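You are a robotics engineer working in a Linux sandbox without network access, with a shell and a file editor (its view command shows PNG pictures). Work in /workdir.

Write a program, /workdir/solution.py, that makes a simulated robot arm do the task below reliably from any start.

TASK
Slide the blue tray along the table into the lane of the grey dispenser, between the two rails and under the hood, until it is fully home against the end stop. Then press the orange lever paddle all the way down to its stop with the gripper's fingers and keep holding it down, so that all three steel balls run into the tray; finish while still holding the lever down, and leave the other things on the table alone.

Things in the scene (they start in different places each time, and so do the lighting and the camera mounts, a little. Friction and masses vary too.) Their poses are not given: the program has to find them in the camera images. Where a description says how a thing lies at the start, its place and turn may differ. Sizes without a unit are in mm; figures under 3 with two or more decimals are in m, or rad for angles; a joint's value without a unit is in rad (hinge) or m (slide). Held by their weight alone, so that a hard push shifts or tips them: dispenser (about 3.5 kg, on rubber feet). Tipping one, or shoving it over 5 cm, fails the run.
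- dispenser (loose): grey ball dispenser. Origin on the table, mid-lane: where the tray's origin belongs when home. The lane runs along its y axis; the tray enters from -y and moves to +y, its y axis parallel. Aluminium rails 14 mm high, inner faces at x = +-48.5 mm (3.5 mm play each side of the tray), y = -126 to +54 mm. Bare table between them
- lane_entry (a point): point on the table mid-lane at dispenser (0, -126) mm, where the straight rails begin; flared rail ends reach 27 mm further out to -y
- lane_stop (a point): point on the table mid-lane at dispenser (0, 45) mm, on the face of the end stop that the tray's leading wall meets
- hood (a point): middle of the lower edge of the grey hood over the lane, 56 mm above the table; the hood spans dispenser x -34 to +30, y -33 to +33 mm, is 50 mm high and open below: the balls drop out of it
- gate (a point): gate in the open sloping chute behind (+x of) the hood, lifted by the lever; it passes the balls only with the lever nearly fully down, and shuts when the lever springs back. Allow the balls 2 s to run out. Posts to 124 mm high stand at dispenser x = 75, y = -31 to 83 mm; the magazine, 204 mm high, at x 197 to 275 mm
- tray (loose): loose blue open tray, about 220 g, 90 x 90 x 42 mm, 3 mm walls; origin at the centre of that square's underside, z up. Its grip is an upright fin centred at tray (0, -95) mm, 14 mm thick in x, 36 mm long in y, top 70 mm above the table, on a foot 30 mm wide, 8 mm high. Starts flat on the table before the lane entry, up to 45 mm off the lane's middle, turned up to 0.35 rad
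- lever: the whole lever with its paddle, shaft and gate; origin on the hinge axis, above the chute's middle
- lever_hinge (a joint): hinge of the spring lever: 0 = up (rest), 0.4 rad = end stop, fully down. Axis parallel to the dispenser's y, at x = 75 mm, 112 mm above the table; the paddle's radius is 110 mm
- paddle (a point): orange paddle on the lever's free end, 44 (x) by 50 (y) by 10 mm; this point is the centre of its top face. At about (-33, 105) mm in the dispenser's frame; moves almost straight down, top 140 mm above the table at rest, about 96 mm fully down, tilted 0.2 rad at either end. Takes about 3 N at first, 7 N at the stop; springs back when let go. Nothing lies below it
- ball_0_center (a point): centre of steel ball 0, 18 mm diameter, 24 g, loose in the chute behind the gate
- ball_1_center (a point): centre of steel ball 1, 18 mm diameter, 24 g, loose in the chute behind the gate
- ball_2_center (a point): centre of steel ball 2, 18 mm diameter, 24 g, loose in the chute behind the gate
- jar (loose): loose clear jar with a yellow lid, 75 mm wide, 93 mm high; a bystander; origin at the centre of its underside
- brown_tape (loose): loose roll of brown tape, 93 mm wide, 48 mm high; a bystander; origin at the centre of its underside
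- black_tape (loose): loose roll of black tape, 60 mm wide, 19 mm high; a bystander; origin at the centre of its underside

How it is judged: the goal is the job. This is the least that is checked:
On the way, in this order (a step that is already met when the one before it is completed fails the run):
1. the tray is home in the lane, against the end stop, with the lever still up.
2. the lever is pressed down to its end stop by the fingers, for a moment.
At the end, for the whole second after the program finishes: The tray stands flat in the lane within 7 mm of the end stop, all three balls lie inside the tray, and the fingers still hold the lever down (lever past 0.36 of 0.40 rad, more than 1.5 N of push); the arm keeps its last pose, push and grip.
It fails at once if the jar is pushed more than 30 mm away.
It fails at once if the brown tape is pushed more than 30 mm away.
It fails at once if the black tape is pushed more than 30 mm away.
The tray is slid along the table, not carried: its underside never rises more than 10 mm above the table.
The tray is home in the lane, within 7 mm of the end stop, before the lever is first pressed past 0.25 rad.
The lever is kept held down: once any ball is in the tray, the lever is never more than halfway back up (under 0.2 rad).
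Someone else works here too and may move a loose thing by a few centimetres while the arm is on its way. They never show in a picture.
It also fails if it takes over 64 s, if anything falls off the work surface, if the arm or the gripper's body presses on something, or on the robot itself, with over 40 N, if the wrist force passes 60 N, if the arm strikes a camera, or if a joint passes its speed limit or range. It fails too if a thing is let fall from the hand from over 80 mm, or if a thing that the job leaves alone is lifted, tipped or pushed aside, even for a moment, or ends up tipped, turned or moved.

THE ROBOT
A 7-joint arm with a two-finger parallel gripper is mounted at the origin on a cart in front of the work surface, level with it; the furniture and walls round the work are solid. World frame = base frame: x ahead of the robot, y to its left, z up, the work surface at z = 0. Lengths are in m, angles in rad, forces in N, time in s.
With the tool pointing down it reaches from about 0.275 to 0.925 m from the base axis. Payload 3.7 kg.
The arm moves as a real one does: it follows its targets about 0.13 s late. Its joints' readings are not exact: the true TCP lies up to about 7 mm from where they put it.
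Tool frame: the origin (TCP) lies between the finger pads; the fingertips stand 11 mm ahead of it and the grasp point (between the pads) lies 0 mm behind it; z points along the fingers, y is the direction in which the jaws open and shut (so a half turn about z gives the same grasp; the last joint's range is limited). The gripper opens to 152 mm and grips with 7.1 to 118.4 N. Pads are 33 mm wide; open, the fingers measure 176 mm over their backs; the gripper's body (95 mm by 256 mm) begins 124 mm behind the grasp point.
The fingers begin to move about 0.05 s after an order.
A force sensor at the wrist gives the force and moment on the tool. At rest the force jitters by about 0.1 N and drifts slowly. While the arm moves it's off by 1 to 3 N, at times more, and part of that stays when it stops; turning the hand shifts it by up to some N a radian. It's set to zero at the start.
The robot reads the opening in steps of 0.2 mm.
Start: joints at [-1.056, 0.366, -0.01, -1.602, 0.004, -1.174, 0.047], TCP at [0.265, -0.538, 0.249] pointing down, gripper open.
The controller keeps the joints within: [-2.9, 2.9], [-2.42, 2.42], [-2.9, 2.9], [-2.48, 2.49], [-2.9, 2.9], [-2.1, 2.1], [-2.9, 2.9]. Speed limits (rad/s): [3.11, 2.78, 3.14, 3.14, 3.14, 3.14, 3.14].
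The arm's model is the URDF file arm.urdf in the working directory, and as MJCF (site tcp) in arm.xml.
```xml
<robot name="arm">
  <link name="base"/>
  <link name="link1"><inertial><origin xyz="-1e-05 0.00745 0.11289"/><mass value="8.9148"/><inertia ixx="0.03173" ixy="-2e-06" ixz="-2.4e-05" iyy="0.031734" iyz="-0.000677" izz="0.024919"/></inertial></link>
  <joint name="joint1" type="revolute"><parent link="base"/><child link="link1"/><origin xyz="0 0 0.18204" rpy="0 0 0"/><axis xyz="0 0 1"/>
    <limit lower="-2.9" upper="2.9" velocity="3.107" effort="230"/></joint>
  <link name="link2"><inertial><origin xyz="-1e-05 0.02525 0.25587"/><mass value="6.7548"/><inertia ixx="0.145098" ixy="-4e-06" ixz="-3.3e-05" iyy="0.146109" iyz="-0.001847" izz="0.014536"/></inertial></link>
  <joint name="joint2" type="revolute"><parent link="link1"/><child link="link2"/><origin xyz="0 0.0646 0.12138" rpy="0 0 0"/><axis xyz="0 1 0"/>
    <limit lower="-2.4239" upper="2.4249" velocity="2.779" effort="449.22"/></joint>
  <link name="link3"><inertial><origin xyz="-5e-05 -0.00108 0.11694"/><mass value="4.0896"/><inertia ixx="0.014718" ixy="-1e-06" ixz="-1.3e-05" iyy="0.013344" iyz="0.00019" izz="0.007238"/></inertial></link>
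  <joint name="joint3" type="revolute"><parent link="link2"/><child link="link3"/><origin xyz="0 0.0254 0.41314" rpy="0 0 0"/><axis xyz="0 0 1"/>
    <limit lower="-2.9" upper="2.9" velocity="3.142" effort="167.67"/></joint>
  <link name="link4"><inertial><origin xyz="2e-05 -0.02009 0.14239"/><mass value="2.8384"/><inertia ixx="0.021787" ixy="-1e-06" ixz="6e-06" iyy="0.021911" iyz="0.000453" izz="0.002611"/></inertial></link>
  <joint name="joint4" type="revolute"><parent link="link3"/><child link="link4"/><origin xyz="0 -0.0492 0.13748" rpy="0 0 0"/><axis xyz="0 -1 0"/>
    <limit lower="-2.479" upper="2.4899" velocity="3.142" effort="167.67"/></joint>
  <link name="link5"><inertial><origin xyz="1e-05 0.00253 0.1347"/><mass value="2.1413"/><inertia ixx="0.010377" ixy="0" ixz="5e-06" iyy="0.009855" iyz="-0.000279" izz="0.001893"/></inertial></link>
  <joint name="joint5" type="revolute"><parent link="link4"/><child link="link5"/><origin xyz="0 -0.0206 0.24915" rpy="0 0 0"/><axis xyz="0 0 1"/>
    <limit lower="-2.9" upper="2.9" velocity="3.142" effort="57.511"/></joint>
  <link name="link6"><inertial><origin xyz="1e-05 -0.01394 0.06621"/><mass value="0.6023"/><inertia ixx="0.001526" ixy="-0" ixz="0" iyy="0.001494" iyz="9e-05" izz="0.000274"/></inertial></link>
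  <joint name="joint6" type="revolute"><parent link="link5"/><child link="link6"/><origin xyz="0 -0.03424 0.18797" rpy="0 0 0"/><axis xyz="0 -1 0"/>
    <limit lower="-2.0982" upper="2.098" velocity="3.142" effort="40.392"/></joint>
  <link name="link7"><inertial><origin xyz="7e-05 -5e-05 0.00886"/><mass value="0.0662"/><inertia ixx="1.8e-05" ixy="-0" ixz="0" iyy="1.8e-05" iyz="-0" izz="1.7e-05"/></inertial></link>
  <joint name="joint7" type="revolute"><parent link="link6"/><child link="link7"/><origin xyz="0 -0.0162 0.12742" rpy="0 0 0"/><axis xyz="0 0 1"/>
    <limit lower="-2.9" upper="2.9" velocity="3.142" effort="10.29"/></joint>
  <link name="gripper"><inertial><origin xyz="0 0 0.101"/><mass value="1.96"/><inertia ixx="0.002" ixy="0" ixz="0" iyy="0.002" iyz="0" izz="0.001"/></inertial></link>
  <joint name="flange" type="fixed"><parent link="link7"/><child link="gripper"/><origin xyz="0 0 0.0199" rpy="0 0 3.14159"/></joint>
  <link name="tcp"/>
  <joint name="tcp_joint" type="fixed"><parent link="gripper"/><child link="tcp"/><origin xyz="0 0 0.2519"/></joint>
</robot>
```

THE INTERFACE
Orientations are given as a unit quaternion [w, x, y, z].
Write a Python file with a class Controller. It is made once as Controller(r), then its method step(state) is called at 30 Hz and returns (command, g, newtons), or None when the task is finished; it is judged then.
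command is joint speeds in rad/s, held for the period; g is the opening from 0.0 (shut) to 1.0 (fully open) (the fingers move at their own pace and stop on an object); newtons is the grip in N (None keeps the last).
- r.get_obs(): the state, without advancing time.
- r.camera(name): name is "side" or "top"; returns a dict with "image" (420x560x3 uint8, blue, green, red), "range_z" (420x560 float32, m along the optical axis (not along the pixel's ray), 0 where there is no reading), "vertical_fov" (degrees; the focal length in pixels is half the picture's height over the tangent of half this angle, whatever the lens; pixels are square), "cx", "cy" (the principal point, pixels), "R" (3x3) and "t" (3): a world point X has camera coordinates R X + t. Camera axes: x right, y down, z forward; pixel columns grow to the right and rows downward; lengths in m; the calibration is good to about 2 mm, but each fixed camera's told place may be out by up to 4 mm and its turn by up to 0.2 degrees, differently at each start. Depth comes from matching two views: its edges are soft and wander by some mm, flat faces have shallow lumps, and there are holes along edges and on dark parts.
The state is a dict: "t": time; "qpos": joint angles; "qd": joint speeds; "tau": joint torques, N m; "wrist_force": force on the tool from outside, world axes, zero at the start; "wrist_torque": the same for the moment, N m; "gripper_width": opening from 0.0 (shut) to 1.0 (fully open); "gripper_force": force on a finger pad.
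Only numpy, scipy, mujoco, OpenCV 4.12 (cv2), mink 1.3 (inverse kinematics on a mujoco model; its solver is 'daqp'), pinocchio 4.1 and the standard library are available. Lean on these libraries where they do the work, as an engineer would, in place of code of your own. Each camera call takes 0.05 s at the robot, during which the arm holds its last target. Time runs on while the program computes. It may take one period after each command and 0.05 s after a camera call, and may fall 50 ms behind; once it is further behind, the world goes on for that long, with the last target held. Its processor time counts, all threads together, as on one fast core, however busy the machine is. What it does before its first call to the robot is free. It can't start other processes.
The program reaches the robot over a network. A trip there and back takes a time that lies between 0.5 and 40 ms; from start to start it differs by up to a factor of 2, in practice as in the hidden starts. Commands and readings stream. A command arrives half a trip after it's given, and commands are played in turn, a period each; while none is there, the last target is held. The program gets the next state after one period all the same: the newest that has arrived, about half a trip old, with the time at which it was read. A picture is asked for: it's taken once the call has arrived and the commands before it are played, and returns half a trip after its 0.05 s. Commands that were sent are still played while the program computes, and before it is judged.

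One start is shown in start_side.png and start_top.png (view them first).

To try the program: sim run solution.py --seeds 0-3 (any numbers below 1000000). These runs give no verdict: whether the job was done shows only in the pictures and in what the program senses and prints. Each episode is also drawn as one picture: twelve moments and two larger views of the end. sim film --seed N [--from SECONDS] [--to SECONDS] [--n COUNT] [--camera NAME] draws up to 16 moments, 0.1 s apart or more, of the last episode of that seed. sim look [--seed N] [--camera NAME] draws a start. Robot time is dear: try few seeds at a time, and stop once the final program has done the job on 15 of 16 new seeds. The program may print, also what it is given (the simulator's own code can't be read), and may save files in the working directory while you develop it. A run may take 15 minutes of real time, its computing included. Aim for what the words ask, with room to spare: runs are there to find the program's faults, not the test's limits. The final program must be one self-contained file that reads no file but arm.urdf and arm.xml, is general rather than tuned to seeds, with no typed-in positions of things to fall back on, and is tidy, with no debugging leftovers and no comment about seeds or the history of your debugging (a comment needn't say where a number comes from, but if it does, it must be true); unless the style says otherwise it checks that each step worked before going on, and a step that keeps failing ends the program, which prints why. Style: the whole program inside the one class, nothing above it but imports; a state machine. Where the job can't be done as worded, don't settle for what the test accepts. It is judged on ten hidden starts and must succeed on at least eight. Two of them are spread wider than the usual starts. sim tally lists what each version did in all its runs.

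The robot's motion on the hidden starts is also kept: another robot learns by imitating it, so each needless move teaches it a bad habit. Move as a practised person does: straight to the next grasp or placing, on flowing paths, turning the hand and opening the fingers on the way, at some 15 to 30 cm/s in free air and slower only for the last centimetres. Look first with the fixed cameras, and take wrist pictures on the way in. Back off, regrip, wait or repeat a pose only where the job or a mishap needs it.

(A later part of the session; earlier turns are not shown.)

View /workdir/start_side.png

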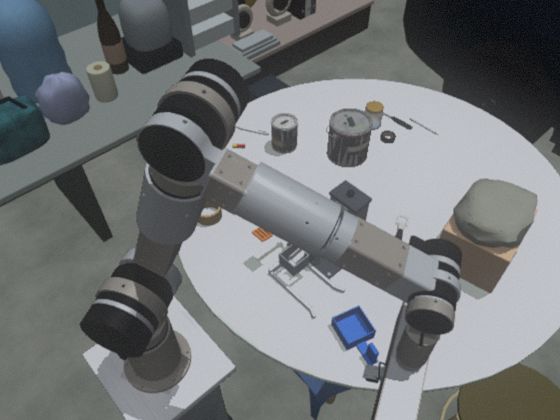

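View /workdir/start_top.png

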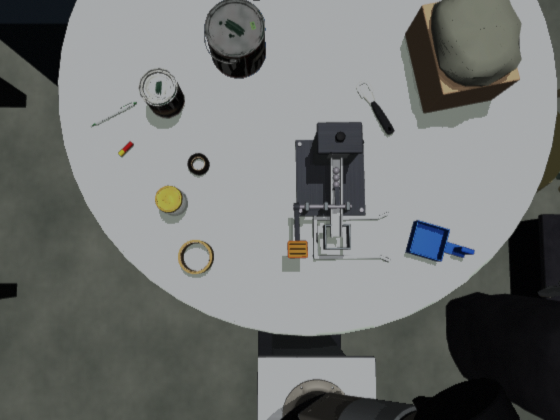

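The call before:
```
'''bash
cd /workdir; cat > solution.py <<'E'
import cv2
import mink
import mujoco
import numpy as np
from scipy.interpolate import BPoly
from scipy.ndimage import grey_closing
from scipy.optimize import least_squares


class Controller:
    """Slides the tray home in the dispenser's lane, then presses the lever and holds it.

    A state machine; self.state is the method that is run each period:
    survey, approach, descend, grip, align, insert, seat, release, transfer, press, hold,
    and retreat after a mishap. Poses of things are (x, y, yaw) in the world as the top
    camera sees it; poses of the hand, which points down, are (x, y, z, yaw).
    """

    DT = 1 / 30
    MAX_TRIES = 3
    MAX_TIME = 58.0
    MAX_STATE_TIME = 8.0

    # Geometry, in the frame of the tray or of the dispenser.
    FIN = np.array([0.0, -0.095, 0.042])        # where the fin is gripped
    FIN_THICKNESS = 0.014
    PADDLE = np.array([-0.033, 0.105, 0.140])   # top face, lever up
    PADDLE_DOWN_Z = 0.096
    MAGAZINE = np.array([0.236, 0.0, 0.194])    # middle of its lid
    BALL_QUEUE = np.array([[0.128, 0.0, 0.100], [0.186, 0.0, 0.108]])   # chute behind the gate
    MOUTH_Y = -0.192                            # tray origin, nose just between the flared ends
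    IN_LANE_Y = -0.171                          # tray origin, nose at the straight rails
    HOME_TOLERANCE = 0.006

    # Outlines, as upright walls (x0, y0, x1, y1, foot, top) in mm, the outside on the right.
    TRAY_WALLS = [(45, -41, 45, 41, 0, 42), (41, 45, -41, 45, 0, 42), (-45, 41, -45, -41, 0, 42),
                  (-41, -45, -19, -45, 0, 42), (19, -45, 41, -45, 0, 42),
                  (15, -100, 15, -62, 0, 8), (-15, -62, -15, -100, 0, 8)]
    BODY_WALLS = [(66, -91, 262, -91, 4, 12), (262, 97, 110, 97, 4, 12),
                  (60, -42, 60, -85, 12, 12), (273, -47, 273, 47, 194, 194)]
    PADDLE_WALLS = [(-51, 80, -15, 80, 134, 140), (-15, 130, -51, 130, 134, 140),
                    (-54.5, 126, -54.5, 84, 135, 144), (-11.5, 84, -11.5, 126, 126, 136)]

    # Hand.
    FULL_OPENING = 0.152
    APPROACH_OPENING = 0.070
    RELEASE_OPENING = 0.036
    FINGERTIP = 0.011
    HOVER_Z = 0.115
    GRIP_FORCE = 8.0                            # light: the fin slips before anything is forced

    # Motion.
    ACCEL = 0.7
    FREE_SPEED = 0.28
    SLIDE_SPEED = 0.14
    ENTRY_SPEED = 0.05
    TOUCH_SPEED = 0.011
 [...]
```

View /workdir/v2.png

View /workdir/v.png

```text
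seed 0: ran (18.4 s)
  peaks (forces smoothed over 0.04 s; joint_speed as a share of its limit): {'wrist_N': 15.09, 'joint_speed': 0.26}
  printed:
    0.00 _approach F [0. 0. 0.] True rel [ 0.0287 -0.2232  0.1591] D [ 0.5435  0.1436 -0.1942] off [0. 0. 0.] depth -0.6471 z 0.2488
    2.12 _descend  F [ 3.3 -0.1  0.5] True rel [ 0.0287 -0.2232  0.1607] D [ 0.5435  0.1436 -0.1942] off [0. 0. 0.] depth -0.2298 z 0.1384
    2.84 _grip     F [-0.8 -1.1 -1.5]  rel [ 0.0287 -0.2232  0.1607] D [ 0.5435  0.1436 -0.1942] off [0. 0. 0.] depth -0.2229 z 0.0489
    3.27 _align    F [ 0.5  0.3 -0. ] True rel [ 0.034  -0.2224  0.1738] D [ 0.5435  0.1436 -0.1943] off [-0.0053  0.0006 -0.0122] depth -0.2224 z 0.0424
    4.12 _insert   F [-0.1 -3.4  4.1] True rel [ 0.0004 -0.2036  0.0043] D [ 0.5435  0.1437 -0.1943] off [-0.0044  0.0012 -0.0109] depth -0.2038 z 0.0424
    6.08 _seat     F [ 0.4 -1.9  7.3]  rel [ 0.0004 -0.2036  0.0043] D [ 0.5435  0.1437 -0.1943] off [-0.0044  0.0012 -0.0109] depth -0.0111 z 0.0424
    6.47 _release  F [ 0.7 -4.4  1.6]  rel [ 0.0004 -0.2036  0.0043] D [ 0.5435  0.1437 -0.1943] off [-0.0044  0.0012 -0.0109] depth -0.0013 z 0.0424
    6.64 _transfer F [ 1.  -1.1  1.1] False rel [ 0.0003 -0.2036  0.0043] D [ 0.5436  0.1436 -0.1942] off [-0.0044  0.0012 -0.0109] depth -0.0008 z 0.0427
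    8.26 _press    F [1.7 2.7 0.2] True rel [-0.0016 -0.0005 -0.0035] D [ 0.5435  0.1439 -0.1957] off [-0.0044  0.0012 -0.0109] depth 0.1929 z 0.1880
    10.12 _hold     F [-3.3 -3.6 11.9]  rel [-0.0016 -0.0005 -0.0035] D [ 0.5435  0.1439 -0.1957] off [-0.0044  0.0012 -0.0109] depth 0.2006 z 0.1077
    Trying again: a ball seems to be left in the chute.
    Trying again: a ball seems to be left in the chute.
    Giving up: a ball seems to be left in the chute.
    17.05 end       F [-2.6 -1.4 14.1]  rel [-0.0016 -0.0005 -0.0035] D [ 0.5435  0.1439 -0.1957] off [-0.0044  0.0012 -0.0109] depth 0.2007 z 0.1075
seed 1: ran (18.23 s)
  peaks (forces smoothed over 0.04 s; joint_speed as a share of its limit): {'wrist_N': 18.25, 'joint_speed': 0.24}
  printed:
    0.00 _approach F [0. 0. 0.] True rel [-0.018  -0.248  -0.0647] D [0.4225 0.1365 0.1837] off [0. 0. 0.] depth -0.5428 z 0.2488
    1.92 _descend  F [-0.5  0.8 -0.3] True rel [-0.0176 -0.248  -0.0691] D [0.4225 0.1365 0.1837] off [0. 0. 0.] depth -0.2536 z 0.1367
    2.64 _grip     F [-0.3 -2.  -1. ]  rel [-0.0176 -0.248  -0.0691] D [0.4225 0.1365 0.1837] off [0. 0. 0.] depth -0.2494 z 0.0500
    3.04 _align    F [-0.7 -0.9  1.6] True rel [-0.0162 -0.248  -0.0584] D [0.4225 0.1365 0.1838] off [-0.0012 -0.0003 -0.0092] depth -0.2481 z 0.0427
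    3.83 _insert   F [ 1.1 -2.2  5.3] True rel [ 0.0018 -0.2034 -0.0018] D [0.4225 0.1365 0.1837] off [-0.0016 -0.     -0.009 ] depth -0.2038 z 0.0427
    5.78 _seat     F [-0.   1.1  0.2]  rel [ 0.0018 -0.2034 -0.0018] D [0.4225 0.1365 0.1837] off [-0.0016 -0.     -0.009 ] depth -0.0106 z 0.0427
    6.28 _release  F [ 0.8 -9.2  4. ]  rel [ 0.0018 -0.2034 -0.0018] D [0.4225 0.1365 0.1837] off [-0.0016 -0.     -0.009 ] depth -0.0012 z 0.0427
    6.44 _transfer F [-0.2 -0.5  0.3] False rel [ 0.0018 -0.2033 -0.0019] D [0.4225 0.1365 0.1838] off [-0.0016 -0.     -0.009 ] depth -0.0008 z 0.0426
    8.06 _press    F [-1.1  4.3 -0.9] True rel [-0.0012 -0.0006  0.0008] D [0.4223 0.1372 0.1806] off [-0.0016 -0.     -0.009 ] depth 0.1912 z 0.1908
    9.92 _hold     F [-3.2 -5.4 13.8]  rel [-0.0012 -0.0006  0.0008] D [0.4223 0.1372 0.1806] off [-0.0016 -0.     -0.009 ] depth 0.1993 z 0.1076
    Trying again: a ball seems to be left in the chute.
    Trying again: a ball seems to be left in the chute.
    Giving up: a ball seems to be left in the chute.
    16.88 end       F [-2.3 -3.2 17. ]  rel [-0.0012 -0.0006  0.0008] D [0.4223 0.1372 0.1806] off [-0.0016 -0.     -0.009 ] depth 0.1995 z 0.1074
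seed 2: ran (18.1 s)
  peaks (forces smoothed over 0.04 s; joint_speed as a share of its limit): {'wrist_N': 15.29, 'joint_speed': 0.36}
  printed:
    0.00 _approach F [0. 0. 0.] True rel [ 0.0097 -0.2323 -0.281 ] D [ 0.5251  0.0765 -0.1621] off [0. 0. 0.] depth -0.5711 z 0.2488
    1.88 _descend  F [-0.2  0.1 -0.1] True rel [ 0.0096 -0.2322 -0.2794] D [ 0.5251  0.0765 -0.1621] off [0. 0. 0.] depth -0.2379 z 0.1362
    2.60 _grip     F [-0.8 -1.3 -0.5]  rel [ 0.0096 -0.2322 -0.2794] D [ 0.5251  0.0765 -0.1621] off [0. 0. 0.] depth -0.2324 z 0.0497
    3.00 _align    F [-0.4  0.2  1.6] True rel [ 0.0138 -0.2333 -0.2315] D [ 0.5251  0.0765 -0.1621] off [-0.0074  0.0031 -0.0484] depth -0.2333 z 0.0427
    3.73 _insert   F [ 0.  -1.   2.9] True rel [ 0.0015 -0.2038 -0.0533] D [ 0.5251  0.0765 -0.1621] off [-0.0051  0.0033 -0.0082] depth -0.2042 z 0.0427
    5.71 _seat     F [ 1.2  0.9 -0.6]  rel [ 0.0015 -0.2038 -0.0533] D [ 0.5251  0.0765 -0.1621] off [-0.0051  0.0033 -0.0082] depth -0.0112 z 0.0428
    6.14 _release  F [-1.  -9.1  5.2]  rel [ 0.0015 -0.2038 -0.0533] D [ 0.5251  0.0765 -0.1621] off [-0.0051  0.0033 -0.0082] depth -0.0019 z 0.0427
    6.31 _transfer F [ 0.3 -1.   0.8] False rel [ 0.0013 -0.2044 -0.0539] D [ 0.5253  0.077  -0.1615] off [-0.0051  0.0033 -0.0082] depth -0.0022 z 0.0429
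    7.96 _press    F [ 0.2  3.  -1. ] True rel [-0.0008  0.0028 -0.0164] D [ 0.5248  0.0744 -0.1518] off [-0.0051  0.0033 -0.0082] depth 0.1975 z 0.1838
    9.81 _hold     F [-3.7 -2.8 11.5]  rel [-0.0008  0.0028 -0.0164] D [ 0.5248  0.0744 -0.1518] off [-0.0051  0.0033 -0.0082] depth 0.2030 z 0.1078
    Trying again: a ball seems to be left in the chute.
    Trying again: a ball seems to be left in the chute.
    Giving up: a ball seems to be left in the chute.
    16.75 end       F [-2.4 -0.8 14.3]  rel [-0.0008  0.0028 -0.0164] D [ 0.5248  0.0744 -0.1518] off [-0.0051  0.0033 -0.0082] depth 0.2032 z 0.1076
seed 3: ran (18.13 s)
  peaks (forces smoothed over 0.04 s; joint_speed as a share of its limit): {'wrist_N': 16.35, 'joint_speed': 0.32}
  printed:
    0.00 _approach F [0. 0. 0.] True rel [-0.0371 -0.2491 -0.2399] D [0.4574 0.1009 0.0359] off [0. 0. 0.] depth -0.5448 z 0.2488
    1.75 _descend  F [ 1.4 -0.1 -0.1] True rel [-0.0371 -0.2491 -0.2399] D [0.4574 0.1009 0.0359] off [0. 0. 0.] depth -0.2559 z 0.1380
    2.48 _grip     F [-0.8 -1.2 -1.4]  rel [-0.0371 -0.2491 -0.2399] D [0.4574 0.1009 0.0359] off [0. 0. 0.] depth -0.2506 z 0.0506
    2.88 _align    F [0.  0.6 4.6] True rel [-0.0335 -0.2498 -0.2249] D [0.4574 0.1009 0.0358] off [-0.0037  0.0007 -0.0134] depth -0.2498 z 0.0428
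    3.96 _insert   F [-0.1 -2.7  9.1] True rel [ 0.0004 -0.2033 -0.0102] D [0.4574 0.1009 0.0358] off [-0.0024  0.0005 -0.007 ] depth -0.2037 z 0.0428
    5.88 _seat     F [-0.3  1.7  0.2]  rel [ 0.0004 -0.2033 -0.0102] D [0.4574 0.1009 0.0358] off [-0.0024  0.0005 -0.007 ] depth -0.0114 z 0.0428
    6.21 _release  F [-1.3 -8.3  4.4]  rel [ 0.0004 -0.2033 -0.0102] D [0.4574 0.1009 0.0358] off [-0.0024  0.0005 -0.007 ] depth -0.0026 z 0.0428
    6.38 _transfer F [-0.6  0.1  0.3] False rel [ 0.0001 -0.2032 -0.0109] D [0.4576 0.1008 0.0366] off [-0.0024  0.0005 -0.007 ] depth -0.0019 z 0.0428
    8.03 _press    F [-0.2  2.8 -0. ] True rel [-0.0012 -0.0009  0.0049] D [0.4574 0.1013 0.0332] off [-0.0024  0.0005 -0.007 ] depth 0.1940 z 0.1859
    9.85 _hold     F [-2.8 -4.2 11.9]  rel [-0.0012 -0.0009  0.0049] D [0.4574 0.1013 0.0332] off [-0.0024  0.0005 -0.007 ] depth 0.2000 z 0.1079
    Trying again: a ball seems to be left in the chute.
    Trying again: a ball seems to be left in the chute.
    Giving up: a ball seems to be left in the chute.
    16.78 end       F [-2.2 -1.3 15. ]  rel [-0.0012 -0.0009  0.0049] D [0.4574 0.1013 0.0332] off [-0.0024  0.0005 -0.007 ] depth 0.2002 z 0.1077
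seed 0 drawn, picture: /workdir/pics/film_10_0.png
seed 1 drawn, picture: /workdir/pics/film_10_1.png
seed 2 drawn, picture: /workdir/pics/film_10_2.png
seed 3 drawn, picture: /workdir/pics/film_10_3.png
4 run
-4 Fz slide pct [-1.9 -1.3  1.   5.2  8.1] dz -0.0 0.8 lane x -0.2 2.0 Fx -0.1 2.0 Fy -3.8 hold 14.5 14.1 q7 2.27
-3 Fz slide pct [-1.9 -0.9  1.2  6.5 13.5] dz -0.1 1.1 lane x 0.8 3.6 Fx -0.5 1.2 Fy -4.8 hold 17.5 17.0 q7 2.03
-2 Fz slide pct [-1.3 -0.6  0.3  1.   9.1] dz 0.0 0.9 lane x -0.1 1.2 Fx -0.6 0.9 Fy -2.7 hold 15.5 15.0 q7 2.06
-1 Fz slide pct [-1.  -0.6  0.8  1.9  6.7] dz -0.0 0.6 lane x -6.4 0.0 Fx -0.7 1.6 Fy -2.5 hold 14.6 14.3 q7 2.15
```

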